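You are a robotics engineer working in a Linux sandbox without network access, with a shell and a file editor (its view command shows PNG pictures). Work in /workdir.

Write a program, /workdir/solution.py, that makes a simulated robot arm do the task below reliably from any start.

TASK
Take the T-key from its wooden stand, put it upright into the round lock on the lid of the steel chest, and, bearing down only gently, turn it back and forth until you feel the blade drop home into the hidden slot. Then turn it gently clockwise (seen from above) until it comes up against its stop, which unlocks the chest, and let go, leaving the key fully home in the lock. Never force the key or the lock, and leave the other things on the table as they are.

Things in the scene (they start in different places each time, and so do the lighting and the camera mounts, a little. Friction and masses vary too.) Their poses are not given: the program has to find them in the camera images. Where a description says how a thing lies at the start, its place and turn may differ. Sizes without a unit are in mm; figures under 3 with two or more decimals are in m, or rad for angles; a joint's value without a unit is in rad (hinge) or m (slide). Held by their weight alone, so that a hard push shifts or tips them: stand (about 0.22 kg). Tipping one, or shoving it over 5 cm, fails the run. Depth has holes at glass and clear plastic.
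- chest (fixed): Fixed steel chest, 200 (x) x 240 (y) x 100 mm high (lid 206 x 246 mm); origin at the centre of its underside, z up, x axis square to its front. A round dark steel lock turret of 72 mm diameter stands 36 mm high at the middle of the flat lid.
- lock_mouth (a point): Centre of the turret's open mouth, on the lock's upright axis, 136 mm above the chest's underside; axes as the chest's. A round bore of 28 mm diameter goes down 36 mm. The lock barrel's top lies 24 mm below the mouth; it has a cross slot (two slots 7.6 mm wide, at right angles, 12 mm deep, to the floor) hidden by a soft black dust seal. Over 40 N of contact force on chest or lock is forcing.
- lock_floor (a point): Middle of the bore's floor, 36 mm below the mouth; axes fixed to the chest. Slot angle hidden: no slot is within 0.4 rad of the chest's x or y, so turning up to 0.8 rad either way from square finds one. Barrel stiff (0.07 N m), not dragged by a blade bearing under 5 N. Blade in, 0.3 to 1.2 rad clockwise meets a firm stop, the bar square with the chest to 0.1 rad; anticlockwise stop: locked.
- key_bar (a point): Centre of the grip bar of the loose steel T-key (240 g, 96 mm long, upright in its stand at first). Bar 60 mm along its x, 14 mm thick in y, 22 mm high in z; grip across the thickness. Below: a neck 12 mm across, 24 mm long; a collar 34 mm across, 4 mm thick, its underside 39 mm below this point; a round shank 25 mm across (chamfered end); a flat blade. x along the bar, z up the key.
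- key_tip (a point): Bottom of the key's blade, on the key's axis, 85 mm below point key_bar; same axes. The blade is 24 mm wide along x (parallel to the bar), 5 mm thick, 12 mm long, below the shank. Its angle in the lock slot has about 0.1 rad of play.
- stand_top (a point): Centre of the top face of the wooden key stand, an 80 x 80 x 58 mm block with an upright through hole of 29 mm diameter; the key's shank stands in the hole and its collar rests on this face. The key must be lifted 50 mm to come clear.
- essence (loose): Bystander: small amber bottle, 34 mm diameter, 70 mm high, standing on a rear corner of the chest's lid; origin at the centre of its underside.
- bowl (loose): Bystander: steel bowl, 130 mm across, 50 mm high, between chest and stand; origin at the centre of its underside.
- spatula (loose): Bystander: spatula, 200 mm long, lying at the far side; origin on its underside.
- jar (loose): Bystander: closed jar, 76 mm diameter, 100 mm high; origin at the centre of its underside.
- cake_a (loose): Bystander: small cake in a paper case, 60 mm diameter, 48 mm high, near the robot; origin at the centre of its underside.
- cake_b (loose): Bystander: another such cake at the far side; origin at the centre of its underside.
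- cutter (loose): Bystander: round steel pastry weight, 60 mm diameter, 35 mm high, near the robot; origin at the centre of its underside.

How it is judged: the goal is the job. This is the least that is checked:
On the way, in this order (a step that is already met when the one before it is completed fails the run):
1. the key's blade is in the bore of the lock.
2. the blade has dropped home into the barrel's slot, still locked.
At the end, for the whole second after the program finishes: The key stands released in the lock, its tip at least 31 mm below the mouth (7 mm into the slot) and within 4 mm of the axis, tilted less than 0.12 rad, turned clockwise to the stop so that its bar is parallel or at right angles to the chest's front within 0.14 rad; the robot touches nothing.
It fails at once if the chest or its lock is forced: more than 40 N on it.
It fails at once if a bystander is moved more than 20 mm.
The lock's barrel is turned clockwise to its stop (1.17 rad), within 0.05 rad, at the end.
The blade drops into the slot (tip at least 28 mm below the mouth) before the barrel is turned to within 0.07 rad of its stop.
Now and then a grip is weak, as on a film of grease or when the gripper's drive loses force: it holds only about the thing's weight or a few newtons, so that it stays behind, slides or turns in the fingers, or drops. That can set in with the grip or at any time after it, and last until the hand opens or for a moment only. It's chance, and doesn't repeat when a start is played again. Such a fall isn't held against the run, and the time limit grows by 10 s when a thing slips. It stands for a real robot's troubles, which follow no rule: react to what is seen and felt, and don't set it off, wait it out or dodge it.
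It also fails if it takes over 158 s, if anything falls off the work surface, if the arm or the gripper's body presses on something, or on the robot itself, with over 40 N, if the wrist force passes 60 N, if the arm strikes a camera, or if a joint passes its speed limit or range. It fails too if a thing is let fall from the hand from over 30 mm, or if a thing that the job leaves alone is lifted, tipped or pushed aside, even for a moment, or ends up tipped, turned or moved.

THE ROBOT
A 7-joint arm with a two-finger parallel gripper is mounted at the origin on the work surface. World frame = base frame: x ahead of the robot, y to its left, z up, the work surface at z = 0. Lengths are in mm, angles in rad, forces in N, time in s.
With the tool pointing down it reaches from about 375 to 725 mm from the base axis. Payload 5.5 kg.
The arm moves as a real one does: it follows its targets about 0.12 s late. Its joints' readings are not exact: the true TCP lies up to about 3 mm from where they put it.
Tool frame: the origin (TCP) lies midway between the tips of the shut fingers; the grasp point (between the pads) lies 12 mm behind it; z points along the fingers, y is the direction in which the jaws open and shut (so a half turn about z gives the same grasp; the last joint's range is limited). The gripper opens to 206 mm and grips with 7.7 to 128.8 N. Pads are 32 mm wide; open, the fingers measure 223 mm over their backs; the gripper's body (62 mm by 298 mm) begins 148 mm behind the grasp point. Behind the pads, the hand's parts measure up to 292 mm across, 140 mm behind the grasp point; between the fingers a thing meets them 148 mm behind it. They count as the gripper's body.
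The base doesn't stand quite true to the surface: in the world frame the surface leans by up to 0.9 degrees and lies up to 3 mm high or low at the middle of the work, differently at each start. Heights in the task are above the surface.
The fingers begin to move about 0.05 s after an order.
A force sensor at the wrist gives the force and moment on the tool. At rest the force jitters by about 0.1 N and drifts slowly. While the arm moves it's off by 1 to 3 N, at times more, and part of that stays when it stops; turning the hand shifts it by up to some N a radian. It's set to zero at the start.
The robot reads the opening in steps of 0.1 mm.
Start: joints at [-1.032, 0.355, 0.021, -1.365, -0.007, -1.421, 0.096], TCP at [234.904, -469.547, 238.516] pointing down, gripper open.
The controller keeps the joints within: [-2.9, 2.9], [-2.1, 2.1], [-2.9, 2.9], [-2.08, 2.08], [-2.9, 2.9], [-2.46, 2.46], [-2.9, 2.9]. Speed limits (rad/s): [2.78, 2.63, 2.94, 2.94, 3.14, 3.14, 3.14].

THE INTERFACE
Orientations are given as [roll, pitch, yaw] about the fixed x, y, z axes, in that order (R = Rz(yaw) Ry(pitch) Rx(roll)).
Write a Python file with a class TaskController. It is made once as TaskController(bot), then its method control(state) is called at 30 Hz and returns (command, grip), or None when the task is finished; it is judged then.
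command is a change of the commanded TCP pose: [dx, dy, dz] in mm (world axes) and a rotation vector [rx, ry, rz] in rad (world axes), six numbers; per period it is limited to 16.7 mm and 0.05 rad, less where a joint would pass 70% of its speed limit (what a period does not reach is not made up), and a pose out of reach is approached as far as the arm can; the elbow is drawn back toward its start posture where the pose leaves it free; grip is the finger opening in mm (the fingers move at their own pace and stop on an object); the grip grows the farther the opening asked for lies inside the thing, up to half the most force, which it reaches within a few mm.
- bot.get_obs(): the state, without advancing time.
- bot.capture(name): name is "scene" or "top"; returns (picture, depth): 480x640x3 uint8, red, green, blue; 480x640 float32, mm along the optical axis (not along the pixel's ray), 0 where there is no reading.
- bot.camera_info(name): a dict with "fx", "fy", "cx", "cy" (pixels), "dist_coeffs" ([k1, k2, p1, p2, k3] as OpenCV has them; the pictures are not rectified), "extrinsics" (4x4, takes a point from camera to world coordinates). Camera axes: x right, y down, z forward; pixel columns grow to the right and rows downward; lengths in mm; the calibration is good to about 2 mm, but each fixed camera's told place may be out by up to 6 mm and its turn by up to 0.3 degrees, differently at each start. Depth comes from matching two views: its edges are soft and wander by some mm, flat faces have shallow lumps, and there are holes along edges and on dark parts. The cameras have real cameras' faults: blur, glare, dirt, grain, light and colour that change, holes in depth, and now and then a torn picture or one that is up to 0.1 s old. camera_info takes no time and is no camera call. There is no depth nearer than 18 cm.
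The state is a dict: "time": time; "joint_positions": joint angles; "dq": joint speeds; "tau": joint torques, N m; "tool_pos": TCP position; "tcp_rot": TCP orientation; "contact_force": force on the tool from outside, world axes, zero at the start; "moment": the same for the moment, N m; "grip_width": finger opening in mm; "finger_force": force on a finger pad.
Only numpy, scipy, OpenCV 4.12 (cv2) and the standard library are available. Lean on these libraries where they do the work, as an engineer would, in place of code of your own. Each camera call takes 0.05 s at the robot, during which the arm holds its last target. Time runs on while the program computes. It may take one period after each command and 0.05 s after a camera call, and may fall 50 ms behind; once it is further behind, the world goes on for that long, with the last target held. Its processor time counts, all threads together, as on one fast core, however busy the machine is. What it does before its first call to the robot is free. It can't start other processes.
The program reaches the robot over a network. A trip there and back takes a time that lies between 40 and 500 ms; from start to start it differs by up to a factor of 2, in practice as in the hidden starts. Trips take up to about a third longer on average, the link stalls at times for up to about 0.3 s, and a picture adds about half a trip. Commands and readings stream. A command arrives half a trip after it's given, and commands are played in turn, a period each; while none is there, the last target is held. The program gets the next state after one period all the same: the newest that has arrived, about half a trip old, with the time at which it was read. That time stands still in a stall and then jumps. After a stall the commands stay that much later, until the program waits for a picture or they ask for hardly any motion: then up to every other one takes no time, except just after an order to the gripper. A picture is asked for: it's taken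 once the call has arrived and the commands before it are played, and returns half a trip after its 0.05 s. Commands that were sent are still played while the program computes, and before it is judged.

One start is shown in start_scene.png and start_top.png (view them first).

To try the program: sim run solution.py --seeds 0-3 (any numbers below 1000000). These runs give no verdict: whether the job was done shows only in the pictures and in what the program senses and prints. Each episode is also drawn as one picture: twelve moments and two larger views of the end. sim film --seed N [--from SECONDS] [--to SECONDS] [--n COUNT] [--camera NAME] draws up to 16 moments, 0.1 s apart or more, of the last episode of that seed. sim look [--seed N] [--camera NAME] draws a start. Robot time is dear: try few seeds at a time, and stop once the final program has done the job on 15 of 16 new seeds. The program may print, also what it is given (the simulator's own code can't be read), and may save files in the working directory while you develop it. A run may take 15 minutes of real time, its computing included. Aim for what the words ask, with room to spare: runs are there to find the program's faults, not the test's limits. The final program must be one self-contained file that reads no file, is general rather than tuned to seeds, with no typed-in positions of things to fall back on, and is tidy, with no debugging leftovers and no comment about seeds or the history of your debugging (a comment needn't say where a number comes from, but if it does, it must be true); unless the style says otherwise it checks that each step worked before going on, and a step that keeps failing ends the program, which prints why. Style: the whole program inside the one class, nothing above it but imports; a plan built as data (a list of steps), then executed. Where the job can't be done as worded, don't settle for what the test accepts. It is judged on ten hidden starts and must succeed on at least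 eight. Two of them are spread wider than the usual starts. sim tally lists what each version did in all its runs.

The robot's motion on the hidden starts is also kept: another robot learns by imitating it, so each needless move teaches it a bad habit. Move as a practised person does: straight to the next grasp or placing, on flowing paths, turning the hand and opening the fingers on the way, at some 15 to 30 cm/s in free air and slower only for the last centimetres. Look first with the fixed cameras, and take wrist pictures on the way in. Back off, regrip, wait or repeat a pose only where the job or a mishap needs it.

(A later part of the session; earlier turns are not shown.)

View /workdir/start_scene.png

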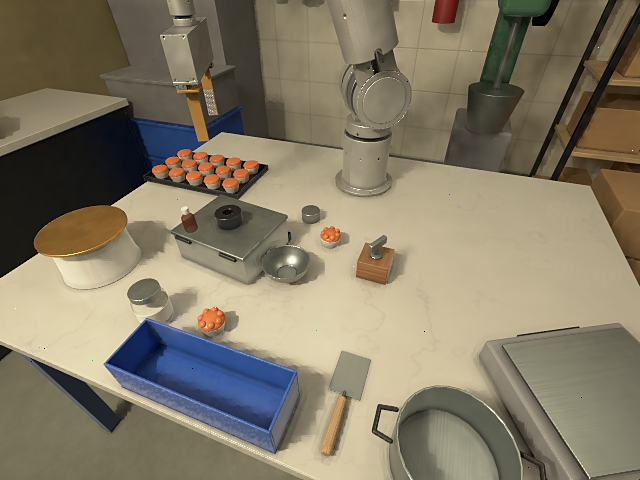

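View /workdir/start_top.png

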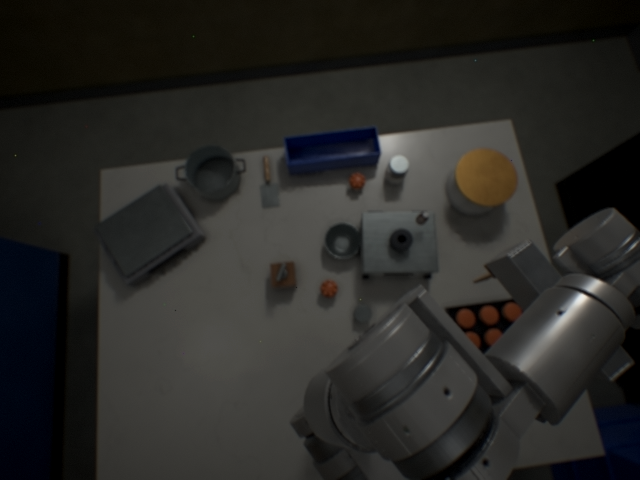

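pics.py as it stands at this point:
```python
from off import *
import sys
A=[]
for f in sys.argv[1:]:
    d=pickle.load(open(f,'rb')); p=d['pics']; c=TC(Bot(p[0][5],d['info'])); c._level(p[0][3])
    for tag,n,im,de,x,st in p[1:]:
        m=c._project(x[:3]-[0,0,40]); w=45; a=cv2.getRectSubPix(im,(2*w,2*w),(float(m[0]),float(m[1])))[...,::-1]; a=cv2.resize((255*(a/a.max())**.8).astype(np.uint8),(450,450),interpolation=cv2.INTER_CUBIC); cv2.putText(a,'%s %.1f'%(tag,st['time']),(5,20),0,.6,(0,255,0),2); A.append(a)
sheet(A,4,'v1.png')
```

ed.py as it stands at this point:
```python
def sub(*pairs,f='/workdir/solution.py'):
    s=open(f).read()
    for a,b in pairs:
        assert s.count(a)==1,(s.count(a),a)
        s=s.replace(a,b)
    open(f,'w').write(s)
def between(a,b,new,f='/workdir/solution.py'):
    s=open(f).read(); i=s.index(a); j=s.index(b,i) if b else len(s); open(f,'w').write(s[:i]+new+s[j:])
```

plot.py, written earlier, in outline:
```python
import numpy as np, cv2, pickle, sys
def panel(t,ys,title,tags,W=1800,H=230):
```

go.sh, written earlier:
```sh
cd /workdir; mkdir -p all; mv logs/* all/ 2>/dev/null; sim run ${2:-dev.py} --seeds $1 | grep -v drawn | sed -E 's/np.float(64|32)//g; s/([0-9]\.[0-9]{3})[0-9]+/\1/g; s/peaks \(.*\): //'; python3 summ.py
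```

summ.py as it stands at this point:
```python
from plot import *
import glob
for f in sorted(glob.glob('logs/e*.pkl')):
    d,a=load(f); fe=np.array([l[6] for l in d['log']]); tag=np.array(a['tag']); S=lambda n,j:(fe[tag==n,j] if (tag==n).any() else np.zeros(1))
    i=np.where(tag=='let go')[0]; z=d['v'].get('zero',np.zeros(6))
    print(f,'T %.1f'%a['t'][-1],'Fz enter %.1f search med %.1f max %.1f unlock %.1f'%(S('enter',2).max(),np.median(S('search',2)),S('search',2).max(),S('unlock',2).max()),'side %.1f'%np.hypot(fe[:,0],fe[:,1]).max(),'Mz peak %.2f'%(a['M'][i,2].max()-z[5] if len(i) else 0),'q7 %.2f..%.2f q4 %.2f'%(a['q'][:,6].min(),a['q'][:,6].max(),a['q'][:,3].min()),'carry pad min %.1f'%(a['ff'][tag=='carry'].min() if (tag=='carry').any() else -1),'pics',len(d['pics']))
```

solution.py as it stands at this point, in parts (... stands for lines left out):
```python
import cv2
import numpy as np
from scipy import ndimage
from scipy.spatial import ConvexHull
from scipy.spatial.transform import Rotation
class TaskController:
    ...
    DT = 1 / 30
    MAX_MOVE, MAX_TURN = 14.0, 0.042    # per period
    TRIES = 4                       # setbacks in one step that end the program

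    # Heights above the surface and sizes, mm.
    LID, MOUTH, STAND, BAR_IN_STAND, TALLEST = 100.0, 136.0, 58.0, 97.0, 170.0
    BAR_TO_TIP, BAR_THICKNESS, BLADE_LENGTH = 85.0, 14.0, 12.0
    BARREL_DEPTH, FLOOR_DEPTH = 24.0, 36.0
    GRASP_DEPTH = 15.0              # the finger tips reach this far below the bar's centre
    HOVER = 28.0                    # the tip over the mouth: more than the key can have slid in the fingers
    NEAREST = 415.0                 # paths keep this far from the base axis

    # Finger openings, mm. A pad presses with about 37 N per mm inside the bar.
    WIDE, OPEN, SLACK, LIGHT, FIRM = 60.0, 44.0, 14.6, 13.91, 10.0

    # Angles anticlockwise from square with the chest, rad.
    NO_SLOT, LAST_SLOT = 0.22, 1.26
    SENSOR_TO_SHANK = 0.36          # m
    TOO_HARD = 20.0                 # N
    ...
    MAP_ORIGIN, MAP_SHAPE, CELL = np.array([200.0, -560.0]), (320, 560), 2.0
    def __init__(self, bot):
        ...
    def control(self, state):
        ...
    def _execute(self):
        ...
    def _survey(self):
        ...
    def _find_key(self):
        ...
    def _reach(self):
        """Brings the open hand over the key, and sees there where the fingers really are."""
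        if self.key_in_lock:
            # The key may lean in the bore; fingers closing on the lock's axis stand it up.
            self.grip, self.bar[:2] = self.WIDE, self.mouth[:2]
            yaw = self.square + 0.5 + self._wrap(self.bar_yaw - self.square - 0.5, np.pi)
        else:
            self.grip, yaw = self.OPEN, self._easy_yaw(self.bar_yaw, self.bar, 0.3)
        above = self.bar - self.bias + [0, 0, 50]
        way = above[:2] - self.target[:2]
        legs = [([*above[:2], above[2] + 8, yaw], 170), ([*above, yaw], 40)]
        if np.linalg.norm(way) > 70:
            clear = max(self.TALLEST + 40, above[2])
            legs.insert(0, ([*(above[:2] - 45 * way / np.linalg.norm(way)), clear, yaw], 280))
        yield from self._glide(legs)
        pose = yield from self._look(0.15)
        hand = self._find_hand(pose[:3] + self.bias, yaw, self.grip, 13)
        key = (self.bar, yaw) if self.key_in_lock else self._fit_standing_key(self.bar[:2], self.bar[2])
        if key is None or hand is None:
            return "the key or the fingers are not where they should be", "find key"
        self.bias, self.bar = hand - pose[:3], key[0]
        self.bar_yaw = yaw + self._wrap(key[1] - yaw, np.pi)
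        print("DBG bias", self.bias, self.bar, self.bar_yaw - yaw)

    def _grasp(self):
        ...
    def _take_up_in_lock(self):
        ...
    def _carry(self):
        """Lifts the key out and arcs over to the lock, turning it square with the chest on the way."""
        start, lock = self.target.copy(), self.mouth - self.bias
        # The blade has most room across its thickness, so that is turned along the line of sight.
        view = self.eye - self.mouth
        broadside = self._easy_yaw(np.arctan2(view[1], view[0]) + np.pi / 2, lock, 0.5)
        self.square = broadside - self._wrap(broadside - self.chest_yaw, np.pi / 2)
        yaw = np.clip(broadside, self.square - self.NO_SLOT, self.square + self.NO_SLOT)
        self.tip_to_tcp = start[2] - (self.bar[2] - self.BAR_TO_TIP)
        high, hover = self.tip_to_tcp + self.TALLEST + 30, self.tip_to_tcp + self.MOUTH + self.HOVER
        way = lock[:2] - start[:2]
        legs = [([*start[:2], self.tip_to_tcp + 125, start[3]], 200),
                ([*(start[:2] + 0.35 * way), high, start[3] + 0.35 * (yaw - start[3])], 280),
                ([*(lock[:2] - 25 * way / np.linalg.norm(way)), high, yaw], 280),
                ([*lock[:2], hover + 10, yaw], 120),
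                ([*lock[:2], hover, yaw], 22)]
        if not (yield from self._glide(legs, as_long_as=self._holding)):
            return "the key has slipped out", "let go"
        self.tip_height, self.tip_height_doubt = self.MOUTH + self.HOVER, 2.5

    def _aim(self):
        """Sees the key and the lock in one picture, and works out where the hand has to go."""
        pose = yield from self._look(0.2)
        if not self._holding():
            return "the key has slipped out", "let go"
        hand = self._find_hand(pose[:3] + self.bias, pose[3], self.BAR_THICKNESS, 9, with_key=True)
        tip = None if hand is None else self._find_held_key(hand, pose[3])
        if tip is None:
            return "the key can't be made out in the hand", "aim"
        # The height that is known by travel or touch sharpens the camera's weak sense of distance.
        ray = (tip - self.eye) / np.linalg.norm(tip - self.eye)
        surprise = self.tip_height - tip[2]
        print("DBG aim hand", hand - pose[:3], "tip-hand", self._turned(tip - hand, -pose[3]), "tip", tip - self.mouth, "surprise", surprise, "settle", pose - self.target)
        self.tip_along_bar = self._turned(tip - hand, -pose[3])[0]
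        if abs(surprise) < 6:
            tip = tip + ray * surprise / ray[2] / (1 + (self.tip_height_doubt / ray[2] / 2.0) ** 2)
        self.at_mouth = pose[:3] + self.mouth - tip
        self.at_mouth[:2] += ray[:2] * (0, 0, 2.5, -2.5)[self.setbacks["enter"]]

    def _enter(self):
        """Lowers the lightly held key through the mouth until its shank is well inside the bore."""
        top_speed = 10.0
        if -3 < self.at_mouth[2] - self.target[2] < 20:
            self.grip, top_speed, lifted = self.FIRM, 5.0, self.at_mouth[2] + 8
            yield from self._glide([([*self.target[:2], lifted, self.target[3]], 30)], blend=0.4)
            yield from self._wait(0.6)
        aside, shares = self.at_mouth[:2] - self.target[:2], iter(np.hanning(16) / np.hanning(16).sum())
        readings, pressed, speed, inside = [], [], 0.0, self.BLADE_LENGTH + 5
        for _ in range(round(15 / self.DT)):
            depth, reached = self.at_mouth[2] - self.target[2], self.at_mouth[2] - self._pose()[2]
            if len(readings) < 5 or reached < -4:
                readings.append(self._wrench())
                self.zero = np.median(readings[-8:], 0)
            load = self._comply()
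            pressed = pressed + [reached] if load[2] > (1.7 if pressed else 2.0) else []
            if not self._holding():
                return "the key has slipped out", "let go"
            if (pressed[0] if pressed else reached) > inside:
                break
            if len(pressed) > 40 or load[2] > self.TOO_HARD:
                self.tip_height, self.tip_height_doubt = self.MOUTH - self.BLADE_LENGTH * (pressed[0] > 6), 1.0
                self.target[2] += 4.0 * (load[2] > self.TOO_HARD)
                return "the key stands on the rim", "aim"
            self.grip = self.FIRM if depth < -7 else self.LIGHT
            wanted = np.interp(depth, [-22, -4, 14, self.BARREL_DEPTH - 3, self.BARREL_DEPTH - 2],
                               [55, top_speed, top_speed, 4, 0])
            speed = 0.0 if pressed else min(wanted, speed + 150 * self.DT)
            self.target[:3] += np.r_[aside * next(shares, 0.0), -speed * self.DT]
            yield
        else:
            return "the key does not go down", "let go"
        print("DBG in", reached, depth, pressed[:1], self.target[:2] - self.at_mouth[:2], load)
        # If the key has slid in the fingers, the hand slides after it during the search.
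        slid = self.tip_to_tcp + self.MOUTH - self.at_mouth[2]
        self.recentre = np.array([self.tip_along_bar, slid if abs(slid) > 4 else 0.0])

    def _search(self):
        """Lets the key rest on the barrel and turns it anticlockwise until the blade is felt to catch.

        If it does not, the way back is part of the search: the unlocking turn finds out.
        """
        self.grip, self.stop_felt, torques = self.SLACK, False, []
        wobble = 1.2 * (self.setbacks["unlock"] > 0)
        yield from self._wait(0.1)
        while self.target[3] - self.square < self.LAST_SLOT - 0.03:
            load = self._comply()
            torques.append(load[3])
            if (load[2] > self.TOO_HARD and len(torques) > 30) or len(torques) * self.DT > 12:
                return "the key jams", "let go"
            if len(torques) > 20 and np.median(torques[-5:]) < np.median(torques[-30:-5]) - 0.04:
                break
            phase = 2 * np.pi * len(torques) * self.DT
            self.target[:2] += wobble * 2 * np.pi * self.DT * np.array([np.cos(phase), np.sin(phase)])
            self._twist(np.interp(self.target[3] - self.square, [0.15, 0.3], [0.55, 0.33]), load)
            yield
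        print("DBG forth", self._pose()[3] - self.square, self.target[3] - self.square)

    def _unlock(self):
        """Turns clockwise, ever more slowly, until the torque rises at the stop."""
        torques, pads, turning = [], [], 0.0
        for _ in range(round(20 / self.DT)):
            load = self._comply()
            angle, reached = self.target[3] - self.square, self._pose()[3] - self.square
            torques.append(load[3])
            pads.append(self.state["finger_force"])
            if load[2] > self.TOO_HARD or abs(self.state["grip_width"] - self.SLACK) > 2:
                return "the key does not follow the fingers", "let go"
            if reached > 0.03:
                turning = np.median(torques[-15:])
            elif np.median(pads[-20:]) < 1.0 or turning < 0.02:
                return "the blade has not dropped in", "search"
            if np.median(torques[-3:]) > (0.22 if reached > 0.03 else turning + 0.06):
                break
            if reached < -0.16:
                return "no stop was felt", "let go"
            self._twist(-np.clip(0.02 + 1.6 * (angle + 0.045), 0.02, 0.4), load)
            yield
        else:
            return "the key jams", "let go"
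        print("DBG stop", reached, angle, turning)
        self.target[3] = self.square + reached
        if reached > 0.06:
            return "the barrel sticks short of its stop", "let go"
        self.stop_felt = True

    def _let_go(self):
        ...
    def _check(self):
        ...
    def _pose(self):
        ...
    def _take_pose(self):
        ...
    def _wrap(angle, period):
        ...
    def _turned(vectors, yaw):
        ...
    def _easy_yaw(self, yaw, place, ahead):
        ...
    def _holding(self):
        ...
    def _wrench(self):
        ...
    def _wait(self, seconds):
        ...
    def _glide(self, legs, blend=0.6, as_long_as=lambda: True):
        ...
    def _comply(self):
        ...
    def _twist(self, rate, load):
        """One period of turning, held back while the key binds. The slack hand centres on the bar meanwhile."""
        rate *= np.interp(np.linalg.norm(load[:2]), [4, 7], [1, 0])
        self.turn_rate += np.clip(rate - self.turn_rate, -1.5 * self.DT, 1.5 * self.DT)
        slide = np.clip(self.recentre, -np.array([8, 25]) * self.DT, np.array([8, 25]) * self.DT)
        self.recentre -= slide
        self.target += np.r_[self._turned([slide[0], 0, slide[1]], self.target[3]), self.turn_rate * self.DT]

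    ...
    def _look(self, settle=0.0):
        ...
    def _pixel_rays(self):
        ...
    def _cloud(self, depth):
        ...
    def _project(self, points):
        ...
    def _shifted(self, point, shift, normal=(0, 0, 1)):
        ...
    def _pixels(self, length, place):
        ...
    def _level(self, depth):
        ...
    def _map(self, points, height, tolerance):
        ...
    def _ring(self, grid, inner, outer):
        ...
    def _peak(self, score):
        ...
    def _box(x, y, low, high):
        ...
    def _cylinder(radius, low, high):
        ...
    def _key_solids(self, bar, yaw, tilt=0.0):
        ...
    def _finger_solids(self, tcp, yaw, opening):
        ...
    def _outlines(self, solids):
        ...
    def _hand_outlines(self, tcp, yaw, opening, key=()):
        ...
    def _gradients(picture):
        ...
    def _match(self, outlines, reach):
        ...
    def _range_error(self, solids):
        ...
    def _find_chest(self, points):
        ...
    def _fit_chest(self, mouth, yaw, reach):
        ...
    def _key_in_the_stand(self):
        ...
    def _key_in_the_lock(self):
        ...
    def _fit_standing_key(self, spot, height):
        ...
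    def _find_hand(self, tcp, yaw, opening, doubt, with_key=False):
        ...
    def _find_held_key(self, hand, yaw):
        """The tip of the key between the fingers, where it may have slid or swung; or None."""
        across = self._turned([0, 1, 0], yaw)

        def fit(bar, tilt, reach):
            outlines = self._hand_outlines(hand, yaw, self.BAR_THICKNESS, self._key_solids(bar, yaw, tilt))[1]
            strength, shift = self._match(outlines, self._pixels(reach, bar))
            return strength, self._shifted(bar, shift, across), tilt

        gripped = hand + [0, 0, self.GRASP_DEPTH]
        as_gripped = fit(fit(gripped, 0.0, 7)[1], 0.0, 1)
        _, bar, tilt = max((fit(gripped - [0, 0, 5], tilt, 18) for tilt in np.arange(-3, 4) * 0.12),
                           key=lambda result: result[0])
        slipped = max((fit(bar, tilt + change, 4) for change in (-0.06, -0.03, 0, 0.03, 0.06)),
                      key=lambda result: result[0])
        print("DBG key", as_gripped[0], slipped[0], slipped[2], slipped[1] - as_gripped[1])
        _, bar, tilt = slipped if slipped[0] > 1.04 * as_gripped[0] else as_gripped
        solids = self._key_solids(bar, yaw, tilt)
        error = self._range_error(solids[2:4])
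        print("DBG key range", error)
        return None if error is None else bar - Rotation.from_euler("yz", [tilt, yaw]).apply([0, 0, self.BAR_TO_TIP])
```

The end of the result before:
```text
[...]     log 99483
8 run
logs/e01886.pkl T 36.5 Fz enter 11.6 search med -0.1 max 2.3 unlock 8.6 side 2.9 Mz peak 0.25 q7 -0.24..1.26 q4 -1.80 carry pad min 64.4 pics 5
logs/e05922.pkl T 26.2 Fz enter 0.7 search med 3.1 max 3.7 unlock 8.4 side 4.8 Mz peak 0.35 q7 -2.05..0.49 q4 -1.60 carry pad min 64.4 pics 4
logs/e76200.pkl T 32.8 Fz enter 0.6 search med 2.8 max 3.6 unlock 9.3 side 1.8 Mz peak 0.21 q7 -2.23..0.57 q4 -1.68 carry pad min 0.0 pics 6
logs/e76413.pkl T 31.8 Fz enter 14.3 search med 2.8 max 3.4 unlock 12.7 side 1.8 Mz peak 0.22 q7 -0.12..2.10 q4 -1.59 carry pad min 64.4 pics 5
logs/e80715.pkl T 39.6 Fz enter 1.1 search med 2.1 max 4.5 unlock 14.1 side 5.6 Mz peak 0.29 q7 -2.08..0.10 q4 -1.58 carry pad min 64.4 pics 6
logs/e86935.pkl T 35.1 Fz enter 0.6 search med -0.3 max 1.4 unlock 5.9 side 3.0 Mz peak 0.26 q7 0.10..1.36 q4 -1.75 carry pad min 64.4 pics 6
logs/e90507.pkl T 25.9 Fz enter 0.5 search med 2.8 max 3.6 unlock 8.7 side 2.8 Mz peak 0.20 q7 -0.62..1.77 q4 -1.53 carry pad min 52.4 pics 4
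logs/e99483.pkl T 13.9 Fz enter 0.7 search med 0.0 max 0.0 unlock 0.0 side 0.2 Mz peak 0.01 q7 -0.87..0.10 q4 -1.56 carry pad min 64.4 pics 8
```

```bash
cd /workdir; sim film --seed 19 --from 11.8 --to 14.8 --n 8; sim tally | tail -5; python3 pics.py logs/e99483.pkl logs/e86935.pkl; python3 plot.py logs/e05922.pkl 14 60
```

View /workdir/v1.png

View /workdir/v.png

```text
picture: /workdir/pics/part_0_19.png
version 3, exp1.py: 2 runs, on seeds 0-1; peak wrist force 36 N, highest fall 0 mm, largest shift of a thing to be left alone 8 mm
version 4, exp2.py: 3 runs, on seeds 1-3; peak wrist force 41 N, highest fall 0 mm, largest shift of a thing to be left alone 4 mm
version 5, dev.py: 30 runs, on seeds 1-22; peak wrist force 25 N, highest fall 233 mm, largest shift of a thing to be left alone 2 mm
version 6, fault.py: 8 runs, on seeds 12-19; peak wrist force 15 N, highest fall 155 mm, largest shift of a thing to be left alone 24 mm
The program as it stands hasn't run.
```

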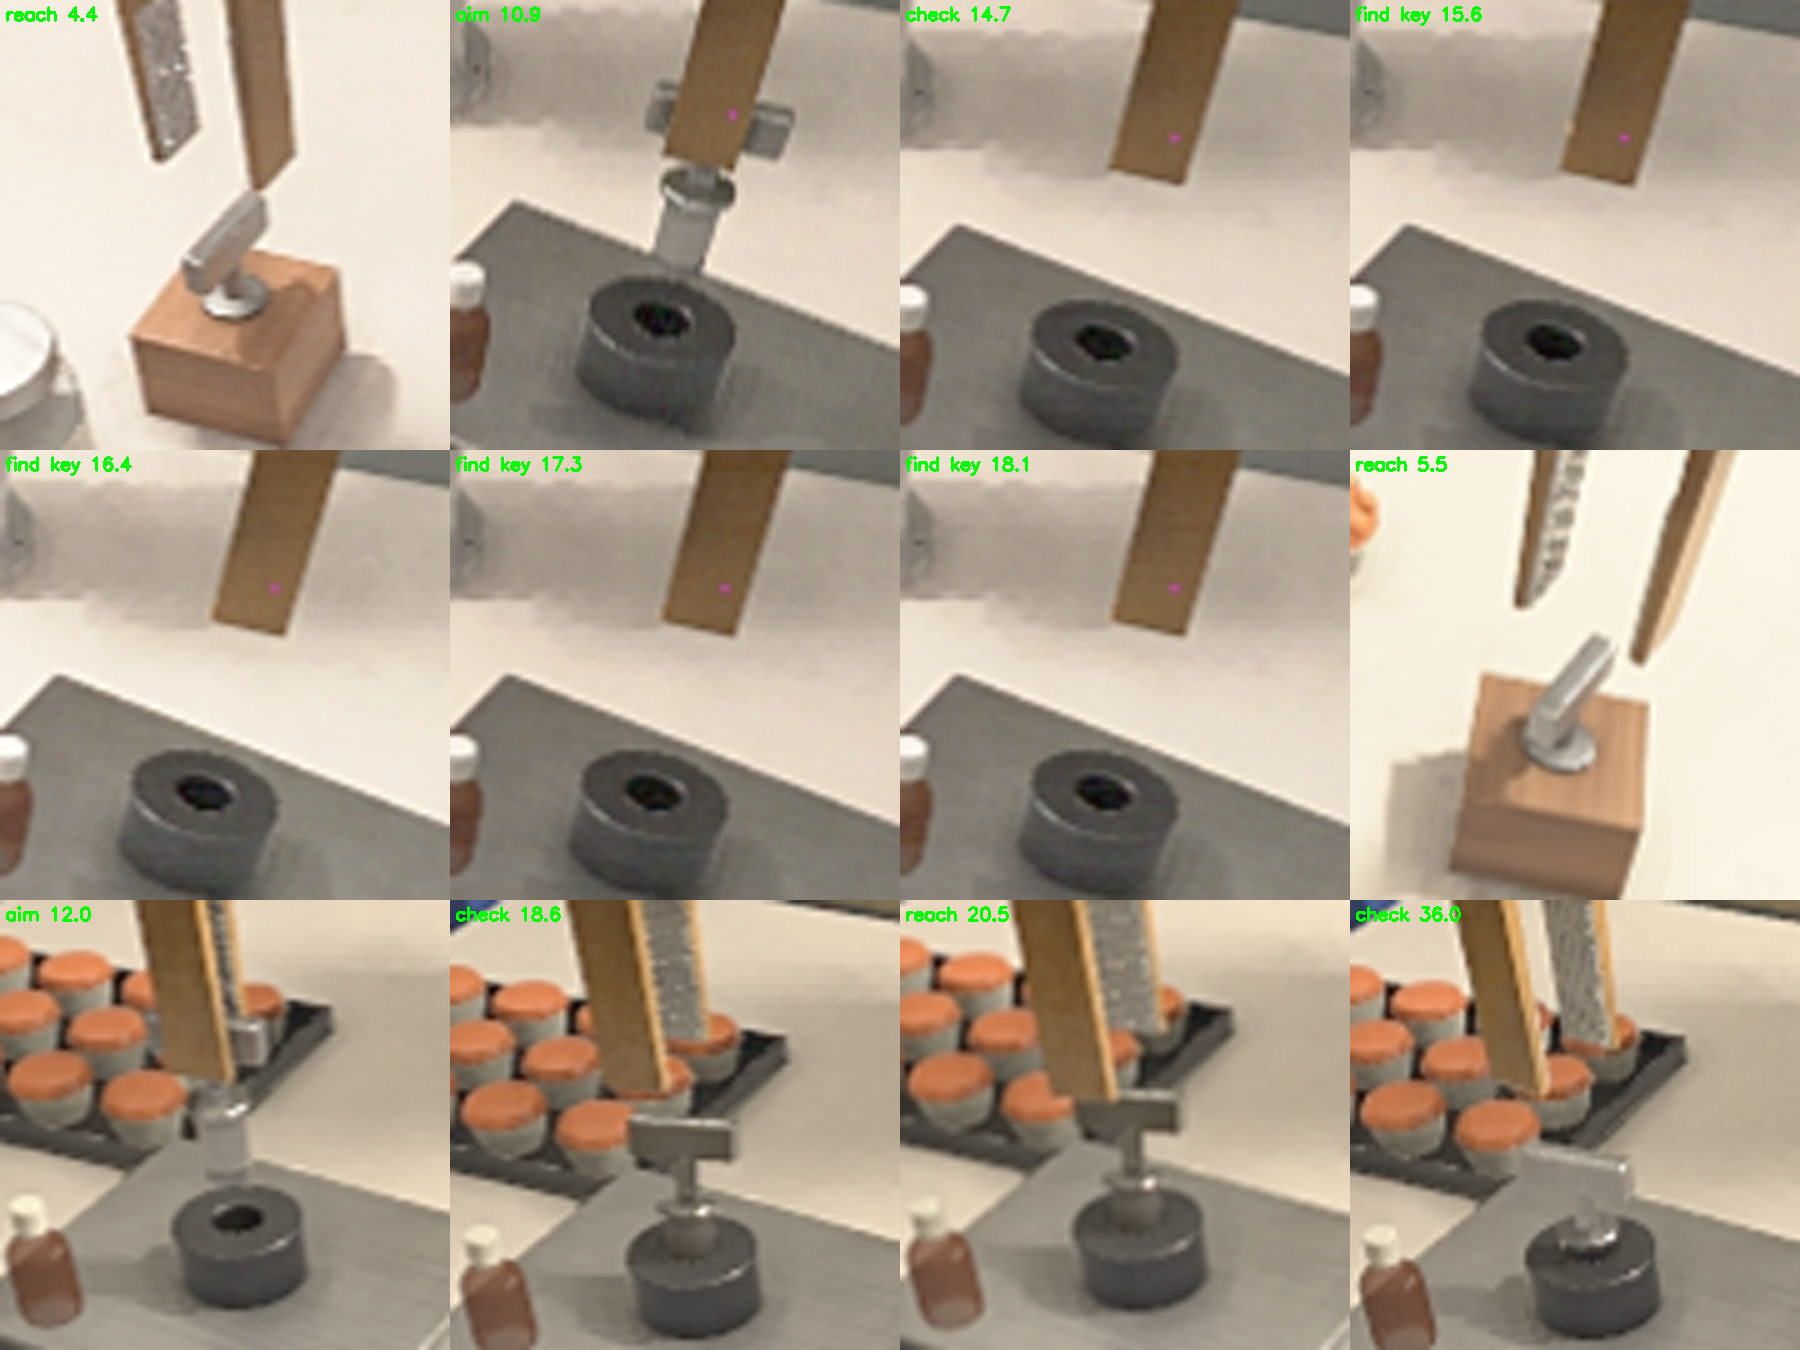

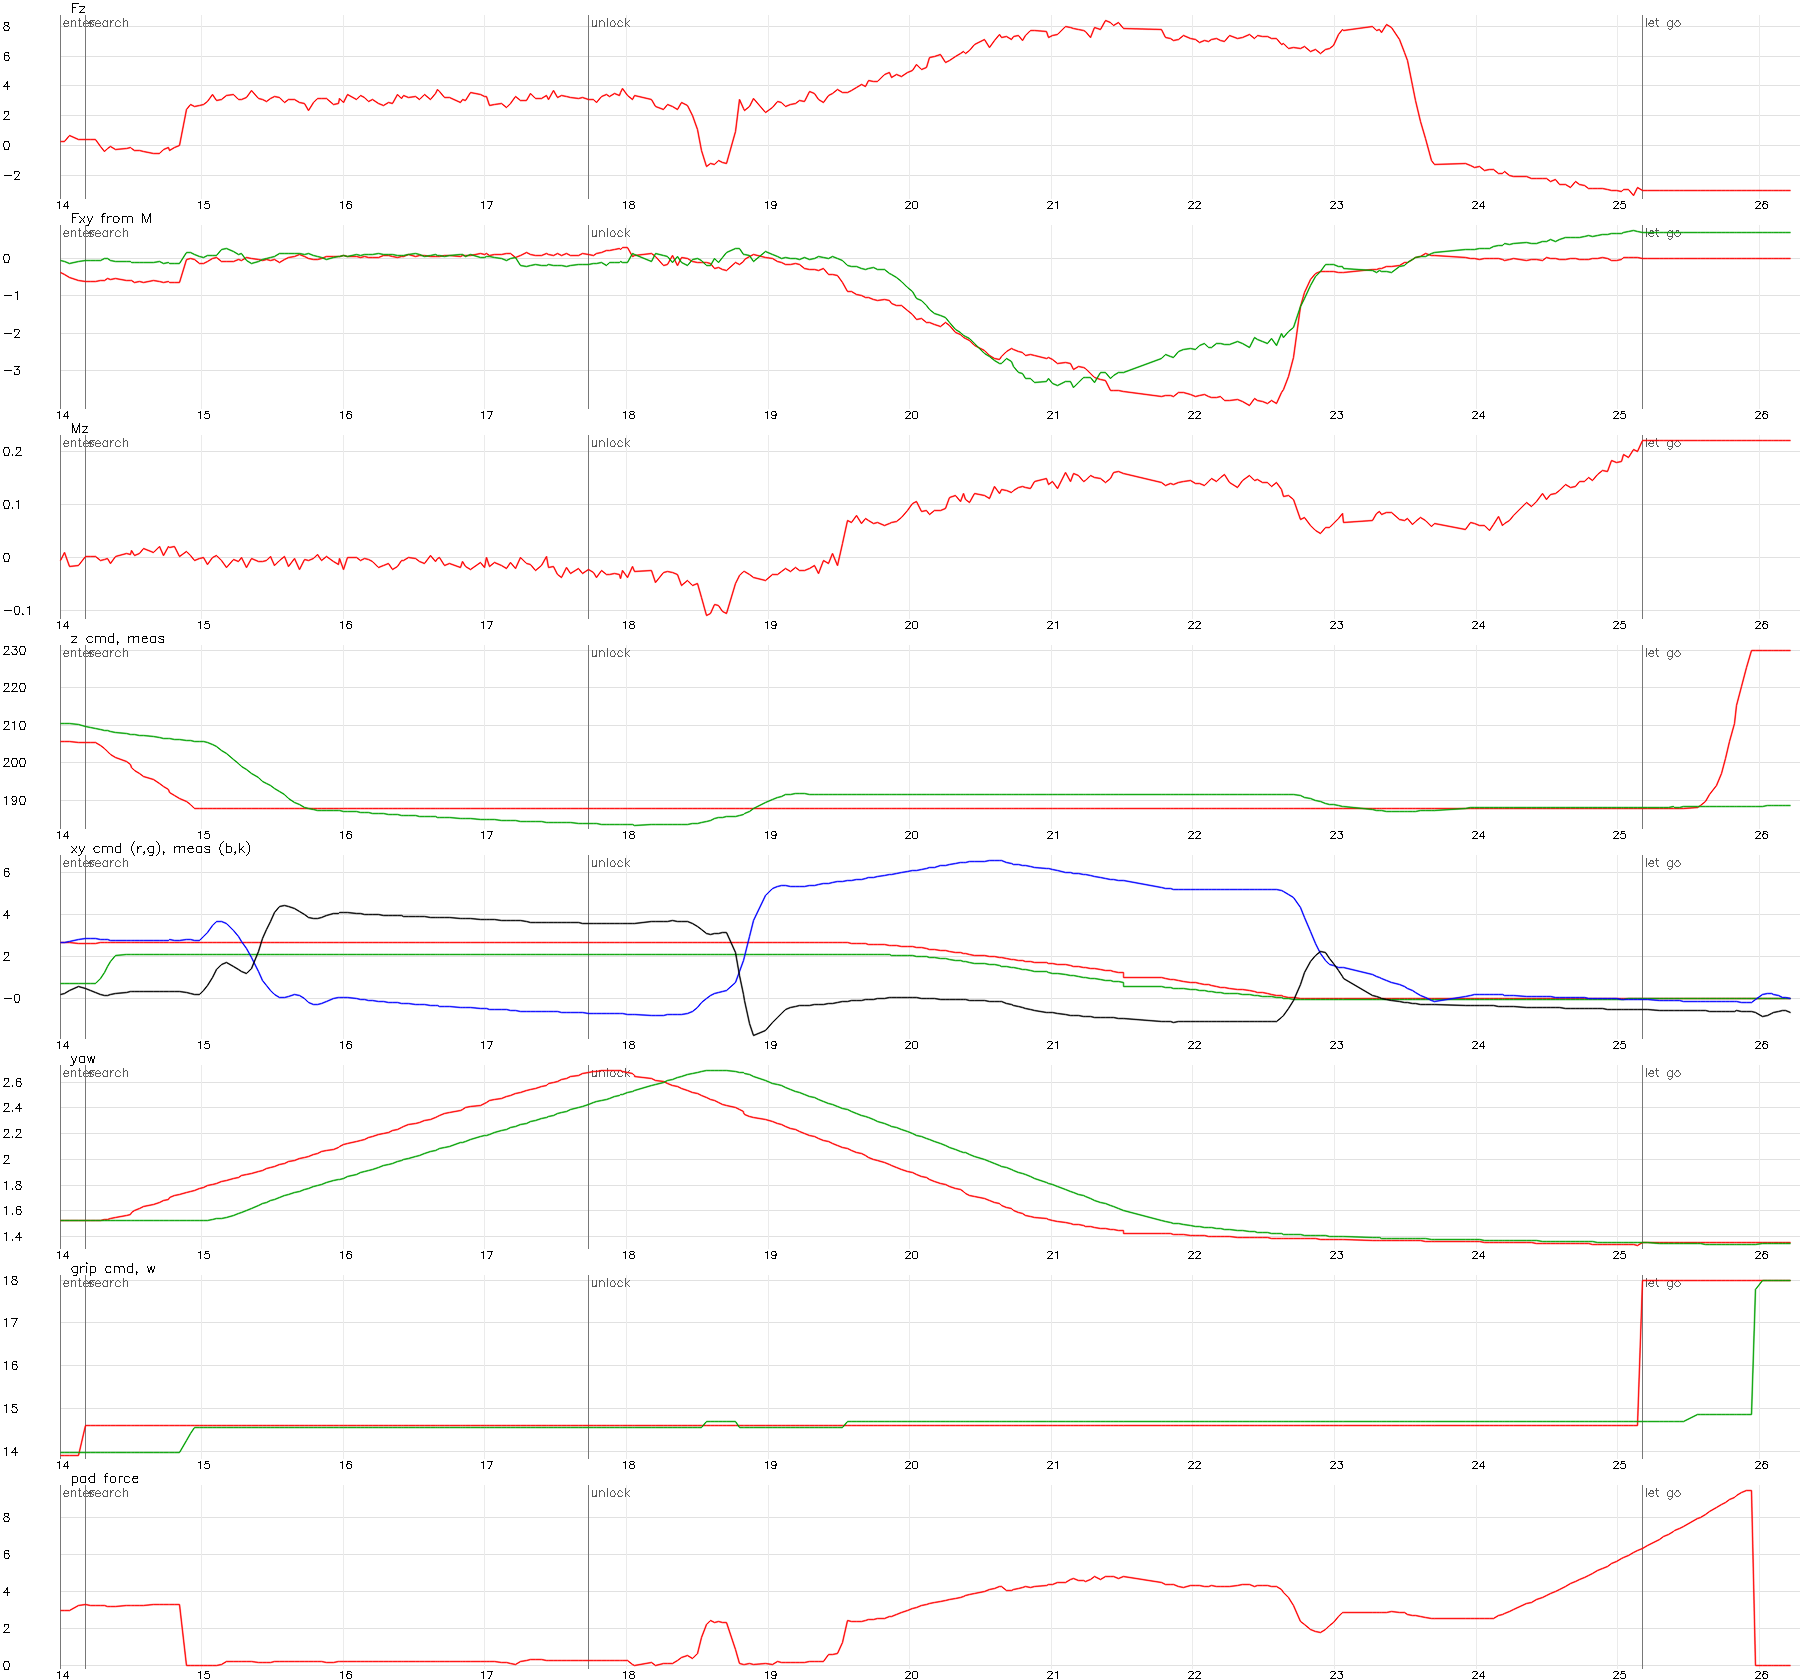

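```bash
cd /workdir; python3 - <<'E'
from ed import *
sub(("""            if not self._holding():
                return "the key has slipped out", "let go"
            if (pressed[0]""","""            if not self._holding():
                # It may stand on the rim with only the fingers to keep it from toppling.
                self.grip, self.tip_height, self.tip_height_doubt = self.FIRM, self.MOUTH, 2.5
                return "the key has slipped", "aim"
            if (pressed[0]"""),
("self.FIRM if depth < -7","self.FIRM if depth < -5"),
("""        # If the key has slid in the fingers, the hand slides after it during the search.
        slid = self.tip_to_tcp + self.MOUTH - self.at_mouth[2]
        self.recentre = np.array([self.tip_along_bar, slid if abs(slid) > 4 else 0.0])
""","""        turning_height = self.tip_to_tcp + self.GRASP_DEPTH - self.BAR_TO_TIP + self.TURNING_HEIGHT
        self.recentre = np.array([self.tip_along_bar, turning_height - self.target[2]])
"""),
("    HOVER = 28.0 ","    TURNING_HEIGHT = 177.0          # finger tips here span the bar before and after it drops, clear of the collar\n    HOVER = 28.0 "),
("self.grip, self.bar[:2] = self.WIDE, self.mouth[:2]","self.grip, self.bar = self.WIDE, np.r_[self.mouth[:2], self.TURNING_HEIGHT + self.GRASP_DEPTH]"),
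("""        slide = np.clip(self.recentre, -np.array([8, 25]) * self.DT, np.array([8, 25]) * self.DT)
""","""        slide = np.clip(3 * self.recentre, [-10, -20], [10, 20]) * self.DT
"""),
("""            torques.append(load[3])
            pads.append""","""            # Side loads add the shank's friction to the barrel's own resistance.
            torques.append(load[3] - 0.012 * np.linalg.norm(load[:2]))
            pads.append"""),
("""            if np.median(torques[-3:]) > (0.22 if reached > 0.03 else turning + 0.06):""","""            if np.median(torques[-3:]) > (0.2 if reached > -0.03 else turning + 0.05):"""),
("or turning < 0.02:","or turning < 0.01:"),
("""        if -3 < self.at_mouth[2] - self.target[2] < 20:
""","""        if -3 < self.at_mouth[2] - self.target[2] < inside:
"""),
("        top_speed = 10.0\n","        top_speed, inside = 10.0, self.BLADE_LENGTH + 5\n"),
("readings, pressed, speed, inside = [], [], 0.0, self.BLADE_LENGTH + 5","readings, pressed, speed = [], [], 0.0"))
from plot import *
import glob
for f in sorted(glob.glob('all/e*.pkl')+glob.glob('logs/e*.pkl')):
    d,a=load(f); tag=np.array(a['tag']); k=np.where((a['g']==10)&((tag=='carry')|(tag=='aim'))&(a['ff']<60))[0]
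    if len(k)>1: print(f,a['t'][k[[0,-1]]],len(k),np.unique(a['ff'][k].round()),a['t'][tag=='carry'][[0,-1]])
E
echo '{"99483":"grease","86935":"release","76413":"grease","80715":"drop"}' > faults.json; bash go.sh 15,17,18,19 fault.py | grep -v "DBG key range\|DBG lock"
```

```text
all/e84735.pkl [7.8917 8.3917] 16 [23. 27. 48.] [ 7.65   11.6083]
all/e85818.pkl [9.3    9.3583] 3 [18. 19. 23.] [6.5917 9.9083]
all/e86935.pkl [ 7.4833 11.05  ] 103 [33. 34. 39. 51.] [ 7.4833 10.8583]
logs/e76200.pkl [ 6.325 12.25 ] 19 [ 0.  1. 44.] [ 5.8083 16.2833]
seed 15: ran (25.69 s, 0.91 s of it while the program computed)
  {'wrist_N': 25.62, 'joint_speed': 0.48}
  printed:
    FAULT grease
    DBG bias [-0.96  4.01 -2.53] [ 512.89 -201.82   97.  ] -0.021
    DBG key 1.858 1.852 0.0 [0.   0.09 0.15]
    DBG aim hand [-0.19  1.5  -2.04] tip-hand [  0.38  -0.   -68.44] tip [ 0.59 -2.75 30.27] surprise -2.274 settle [-0.17  0.14  0.21  0.  ]
    12.1 s, enter: the key has slipped
    DBG key 1.164 1.446 0.0 [  0.02   1.23 -29.22]
    DBG aim hand [-0.82  1.75  1.28] tip-hand [ -0.51  -0.   -96.17] tip [  1.57   0.44 -23.61] surprise 23.606 settle [ 1.64 -0.62  1.76 -0.  ]
    DBG in 23.606 25.363 [] [-0.07  1.06] [-0.  0.  0.  0.]
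    DBG forth 0.751 0.944
    DBG stop -0.063 -0.075 0.072
    DBG check [ 0.35 -0.64  0.  ] 0.097
    The chest is unlocked and the key is home.
    log 76413
seed 17: ran (36.71 s, 0.94 s of it while the program computed)
  {'wrist_N': 6.46, 'joint_speed': 0.18}
  printed:
    FAULT release
    DBG bias [5.51 1.92 2.97] [549.59 225.79  97.  ] -0.009
    DBG key 1.562 1.557 0.0 [ 0.   -0.01 -0.07]
    DBG aim hand [9.17 5.22 1.05] tip-hand [  0.49   0.   -69.79] tip [ 3.92  2.52 26.7 ] surprise 1.299 settle [ 0.19 -0.29  0.41  0.  ]
    DBG in 17.121 21.543 [] [0. 0.] [-0.04 -0.02  0.36 -0.02]
    16.1 s, search: injected
    DBG check [ 5.17 -0.08 12.  ] 0.347
    18.5 s, check: the key is not turned home in the lock
    DBG bias [10.51  2.23  2.25] [ 470.44 -207.21  192.  ] 0.0
    24.8 s, grasp: the key is in the lock already
    DBG forth 0.814 1.031
    DBG stop -0.058 -0.073 0.064
    DBG check [ 0.66 -0.39  0.  ] -0.081
    The chest is unlocked and the key is home.
    log 86935
seed 18: ran (17.15 s, 0.88 s of it while the program computed)
  {'wrist_N': 5.59, 'joint_speed': 0.2}
  printed:
    FAULT drop
    DBG bias [-1.88  1.59 -7.18] [ 684.51 -135.9    97.  ] -0.025
    10.0 s, carry: the key has slipped out
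    11.7 s, check: the key is not turned home in the lock
    12.6 s, find key: no upright key in sight
    13.5 s, find key: no upright key in sight
    14.5 s, find key: no upright key in sight
    15.5 s, find key: no upright key in sight
    Giving up at 'find key': no upright key in sight
    log 80715
seed 19: ran (34.57 s, 0.9 s of it while the program computed)
  {'wrist_N': 29.72, 'joint_speed': 0.16}
  printed:
    FAULT grease
    DBG bias [-0.92  6.22  2.47] [ 593.55 -153.5    97.  ] 0.041
    DBG key 1.951 1.952 0.0 [ 0.    0.1  -0.04]
    DBG aim hand [-2.52  2.63  1.39] tip-hand [  3.06   0.   -70.19] tip [-1.25 -0.99 27.08] surprise 0.920 settle [ 0.22 -0.46  0.36 -0.  ]
    12.5 s, enter: the key has slipped
    13.6 s, aim: the key has slipped out
    DBG check [24.25  4.41 12.  ] 0.233
    15.8 s, check: the key is not turned home in the lock
    DBG bias [-1.67  4.28  1.29] [422.2 262.5 192. ] 0.0
    22.0 s, grasp: the key is in the lock already
    DBG forth 0.828 1.029
    DBG stop -0.071 -0.083 0.076
    DBG check [-0.58 -0.98  0.  ] 0.017
    The chest is unlocked and the key is home.
    log 99483
4 run
logs/e76413.pkl T 23.3 Fz enter 0.6 search med -25.1 max 0.1 unlock -17.4 side 2.4 Mz peak 0.21 q7 -0.12..2.10 q4 -1.59 carry pad min 64.4 pics 5
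logs/e80715.pkl T 10.8 Fz enter 0.0 search med 0.0 max 0.0 unlock 0.0 side 0.0 Mz peak 0.12 q7 -1.05..0.10 q4 -1.45 carry pad min 0.0 pics 7
logs/e86935.pkl T 33.9 Fz enter 0.5 search med -0.1 max 0.7 unlock 6.1 side 1.4 Mz peak 0.25 q7 0.10..1.34 q4 -1.75 carry pad min 64.4 pics 6
logs/e99483.pkl T 32.0 Fz enter 0.7 search med -0.2 max 0.4 unlock 6.4 side 1.8 Mz peak 0.23 q7 -1.72..0.10 q4 -1.60 carry pad min 45.1 pics 7
```

```bash
cd /workdir; python3 - <<'E'
from ed import *
sub(("GRASP_DEPTH = 15.0 ","GRASP_DEPTH = 21.0 "),("HOVER = 28.0 ","HOVER = 33.0 "),
("""        if not self._holding():
            return "the key has slipped out", "let go"
        hand = self._find_hand(pose[:3] + self.bias, pose[3], self.BAR_THICKNESS, 9, with_key=True)
        tip = None if hand is None else self._find_held_key(hand, pose[3])
        if tip is None:
            return "the key can't be made out in the hand", "aim"
""","""        hand = self._find_hand(pose[:3] + self.bias, pose[3], self.BAR_THICKNESS, 9, with_key=True)
        tip = None if hand is None else self._find_held_key(hand, pose[3])
        in_fingers = tip is not None and tip[2] + self.BAR_TO_TIP + 7 > hand[2]
        if not self._holding() and (self.grip == self.FIRM or not in_fingers):
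            return "the key has slipped out", "let go"
        if tip is None:
            return "the key can't be made out in the hand", "aim"
"""),
("""            if not self._holding():
                # It may stand on the rim with only the fingers to keep it from toppling.
                self.grip, self.tip_height, self.tip_height_doubt = self.FIRM, self.MOUTH, 2.5
                return "the key has slipped", "aim"
            if (pressed[0] if pressed else reached) > inside:
                break
""","""            if (pressed[0] if pressed else reached) > inside:
                break
            if not self._holding():
                # The hand stays as it is: only the fingers keep a key on the rim from toppling.
                self.tip_height, self.tip_height_doubt = self.MOUTH, 2.5
                return "the key has slipped", "aim"
"""),
("if len(readings) < 5 or reached < -4:","if self.zero is None or reached < -4:"),
("        self.tip_height, self.tip_height_doubt = self.MOUTH + self.HOVER, 2.5\n","        self.tip_height, self.tip_height_doubt, self.zero = self.MOUTH + self.HOVER, 2.5, None\n"),
("self.FIRM if depth < -5","self.FIRM if depth < -4"),
("top_speed, inside = 10.0,","top_speed, inside = 9.0,"),
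("[-22, -4, 14, self.BARREL_DEPTH - 3","[-24, -5, 15, self.BARREL_DEPTH - 3"),("[55, top_speed","[65, top_speed"),
("fit(gripped - [0, 0, 5], tilt, 18)","fit(gripped - [0, 0, 10], tilt, 21)"),
("self.TALLEST + 30,","self.TALLEST + 35,"))
E
sed -i "s/z=d\['v'\].get('zero',np.zeros(6))/z=d['v'].get('zero',np.zeros(6))/" summ.py; ls -t pics | head -4; sim film --seed 18 --from 9 --to 10.6 --n 8
```

```text
film_57_19.png
film_57_18.png
film_57_17.png
film_57_15.png
picture: /workdir/pics/part_1_18.png
```

View /workdir/pics/film_57_18.png

```bash
cd /workdir; echo '{"99483":"grease","76413":"grease","1886":"rim","5922":"slid"}' > faults.json; bash go.sh 13,15,16,19 fault.py | grep -v "DBG key range\|DBG lock"
```

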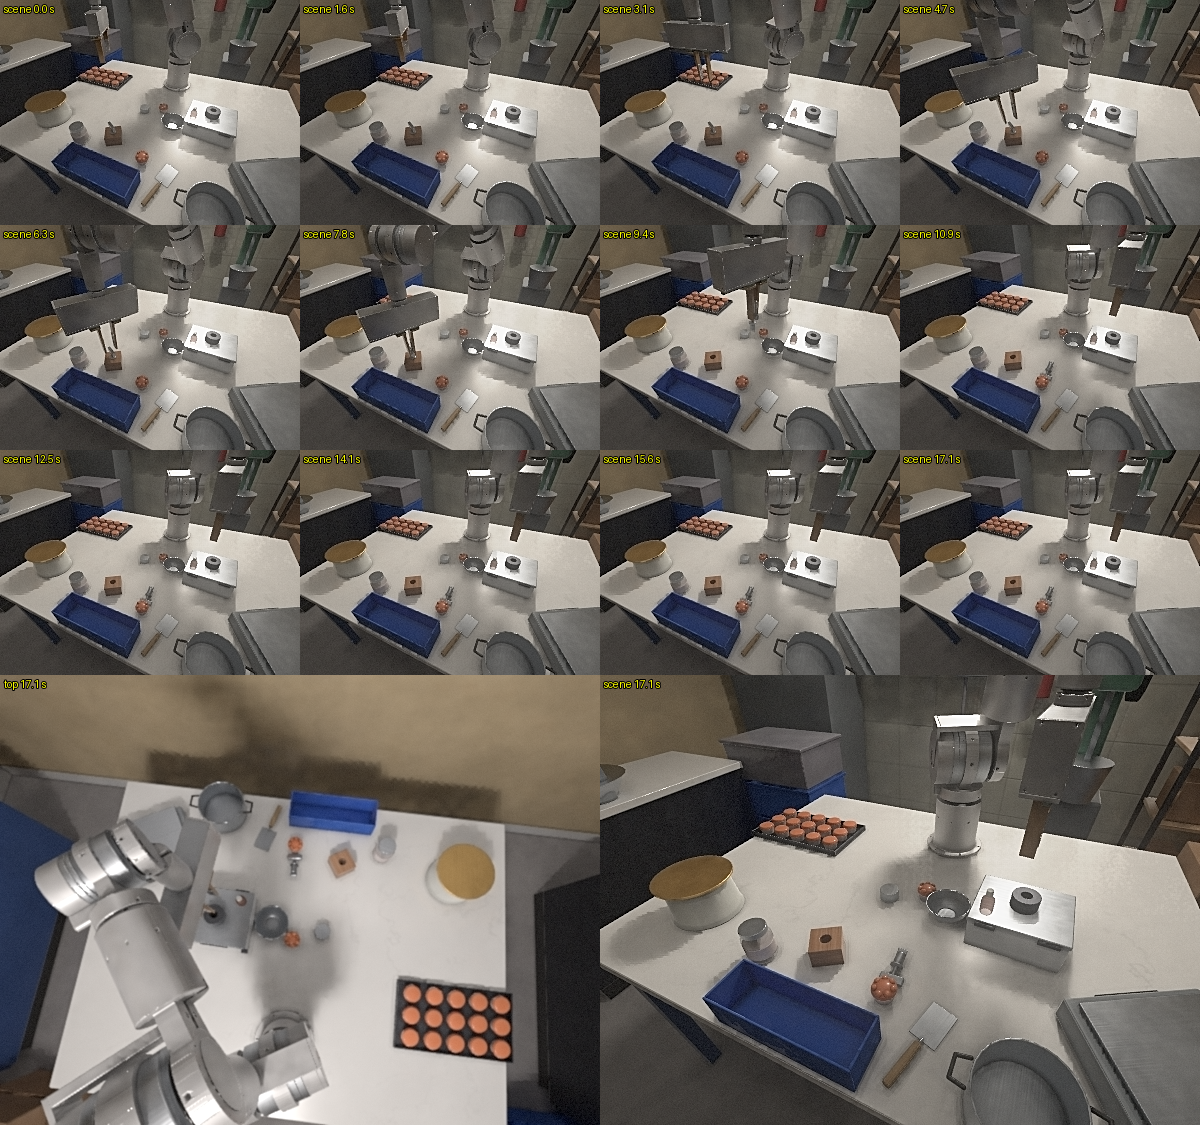

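```text
seed 13: ran (34.23 s, 0.62 s of it while the program computed)
  {'wrist_N': 15.94, 'joint_speed': 0.2}
  printed:
    FAULT slid
    DBG bias [-5.35  0.04 -2.7 ] [ 483.54 -219.72   97.  ] 0.014
    DBG key 1.996 1.991 0.0 [-0.   -0.01  0.11]
    DBG aim hand [ -8.04   2.73 -14.29] tip-hand [  1.69   0.   -69.69] tip [-2.37  3.92 16.12] surprise 16.878 settle [ 0.24 -0.46  0.41 -0.  ]
    DBG in 17.090 21.229 [] [-0.03 -0.  ] [-1.07 -0.06 -0.47  0.01]
    DBG forth 0.991 1.235
    23.7 s, unlock: the blade has not dropped in
    DBG forth -0.009 0.332
    24.9 s, unlock: the blade has not dropped in
    DBG forth 0.321 0.552
    DBG stop -0.063 -0.079 0.065
    DBG check [-1.32 -0.63  0.  ] 0.002
    The chest is unlocked and the key is home.
    log 5922
seed 15: ran (25.67 s, 0.86 s of it while the program computed)
  {'wrist_N': 10.27, 'joint_speed': 0.48}
  printed:
    FAULT grease
    DBG bias [-1.19  3.84 -2.73] [ 512.98 -201.91   97.  ] -0.016
    DBG key 1.855 1.860 0.03 [-0.01 -0.81 -0.25]
    DBG aim hand [ 0.19  1.66 -2.43] tip-hand [  0.12   0.   -61.18] tip [ 1.13 -2.18 36.31] surprise -3.309 settle [-0.2   0.18  0.19  0.  ]
    12.4 s, enter: the key has slipped
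    DBG key 1.193 1.471 0.0 [  0.01   0.35 -28.93]
    DBG aim hand [-0.22  1.64  9.87] tip-hand [ -0.12   0.   -96.02] tip [  0.96  -0.34 -22.87] surprise 22.869 settle [ 0.54 -0.55  0.76 -0.  ]
    DBG in 22.869 23.629 [(22.869)] [0.42 0.21] [-0.05 -0.02  8.5   0.01]
    DBG forth 0.750 0.933
    DBG stop -0.059 -0.071 0.068
    DBG check [0.23 0.02 0.  ] 0.109
    The chest is unlocked and the key is home.
    log 76413
seed 16: ran (36.21 s, 0.78 s of it while the program computed)
  {'wrist_N': 16.83, 'joint_speed': 0.25}
  printed:
    FAULT rim
    DBG bias [ 4.3   5.33 -2.59] [455.45 184.12  97.  ] -0.006
    DBG key 1.899 1.902 0.0 [ 0.01 -0.03  0.11]
    DBG aim hand [ 5.49  8.08 -4.65] tip-hand [ -1.51  -0.   -63.02] tip [ 0.62  3.71 32.28] surprise 0.721 settle [ 0.14 -0.2   0.36  0.  ]
    15.5 s, enter: the key stands on the rim
    DBG key 1.783 1.784 0.0 [ 0.05 -0.12 -0.01]
    DBG aim hand [ 4.55  8.23 -3.93] tip-hand [ -1.64   0.   -60.24] tip [ 2.02 -4.17 -0.17] surprise 0.173 settle [ 0.39 -0.52  0.54  0.  ]
    DBG in 17.067 20.382 [] [-0.  0.] [-0.08 -0.15  0.03  0.01]
    DBG forth 1.006 1.237
    DBG stop -0.044 -0.058 0.080
    DBG check [-1.2  -2.72  0.  ] 0.108
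    The chest is unlocked and the key is home.
    log 1886
seed 19: ran (26.69 s, 0.79 s of it while the program computed)
  {'wrist_N': 10.49, 'joint_speed': 0.16}
  printed:
    FAULT grease
    DBG bias [-1.38  5.56  1.94] [ 593.91 -153.48   97.  ] 0.015
    DBG key 1.860 1.861 0.0 [-0.   -0.06  0.07]
    DBG aim hand [-1.93  2.96  1.74] tip-hand [  2.32  -0.   -63.88] tip [-0.19 -0.73 33.28] surprise -0.280 settle [ 0.26 -0.44  0.37 -0.  ]
    12.9 s, enter: the key has slipped
    DBG key 1.346 1.802 0.0 [ 0.01  0.17 -7.04]
    DBG aim hand [-0.94  4.24 -2.63] tip-hand [  1.2   0.  -80. ] tip [  0.73  -0.68 -22.73] surprise 22.725 settle [-0.28 -0.84  0.16  0.  ]
    DBG in 22.725 22.889 [(22.725)] [1.01 0.16] [-0.11  0.34 10.71 -0.  ]
    DBG forth 0.819 1.039
    DBG stop -0.069 -0.082 0.071
    DBG check [-0.52 -1.11  0.  ] 0.009
    The chest is unlocked and the key is home.
    log 99483
4 run
logs/e01886.pkl T 33.6 Fz enter 12.7 search med 2.0 max 3.0 unlock 19.6 side 3.8 Mz peak 0.21 q7 -0.25..1.23 q4 -1.81 carry pad min 64.4 pics 5
logs/e05922.pkl T 31.6 Fz enter 1.0 search med 3.1 max 4.1 unlock 12.0 side 6.5 Mz peak 0.22 q7 -2.05..0.49 q4 -1.60 carry pad min 49.2 pics 4
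logs/e76413.pkl T 23.3 Fz enter 0.4 search med 2.9 max 8.7 unlock 11.1 side 1.8 Mz peak 0.21 q7 -0.12..2.10 q4 -1.59 carry pad min 64.4 pics 5
logs/e99483.pkl T 24.2 Fz enter 0.9 search med 3.0 max 10.9 unlock 8.6 side 1.7 Mz peak 0.22 q7 -1.72..0.10 q4 -1.61 carry pad min 64.4 pics 5
```

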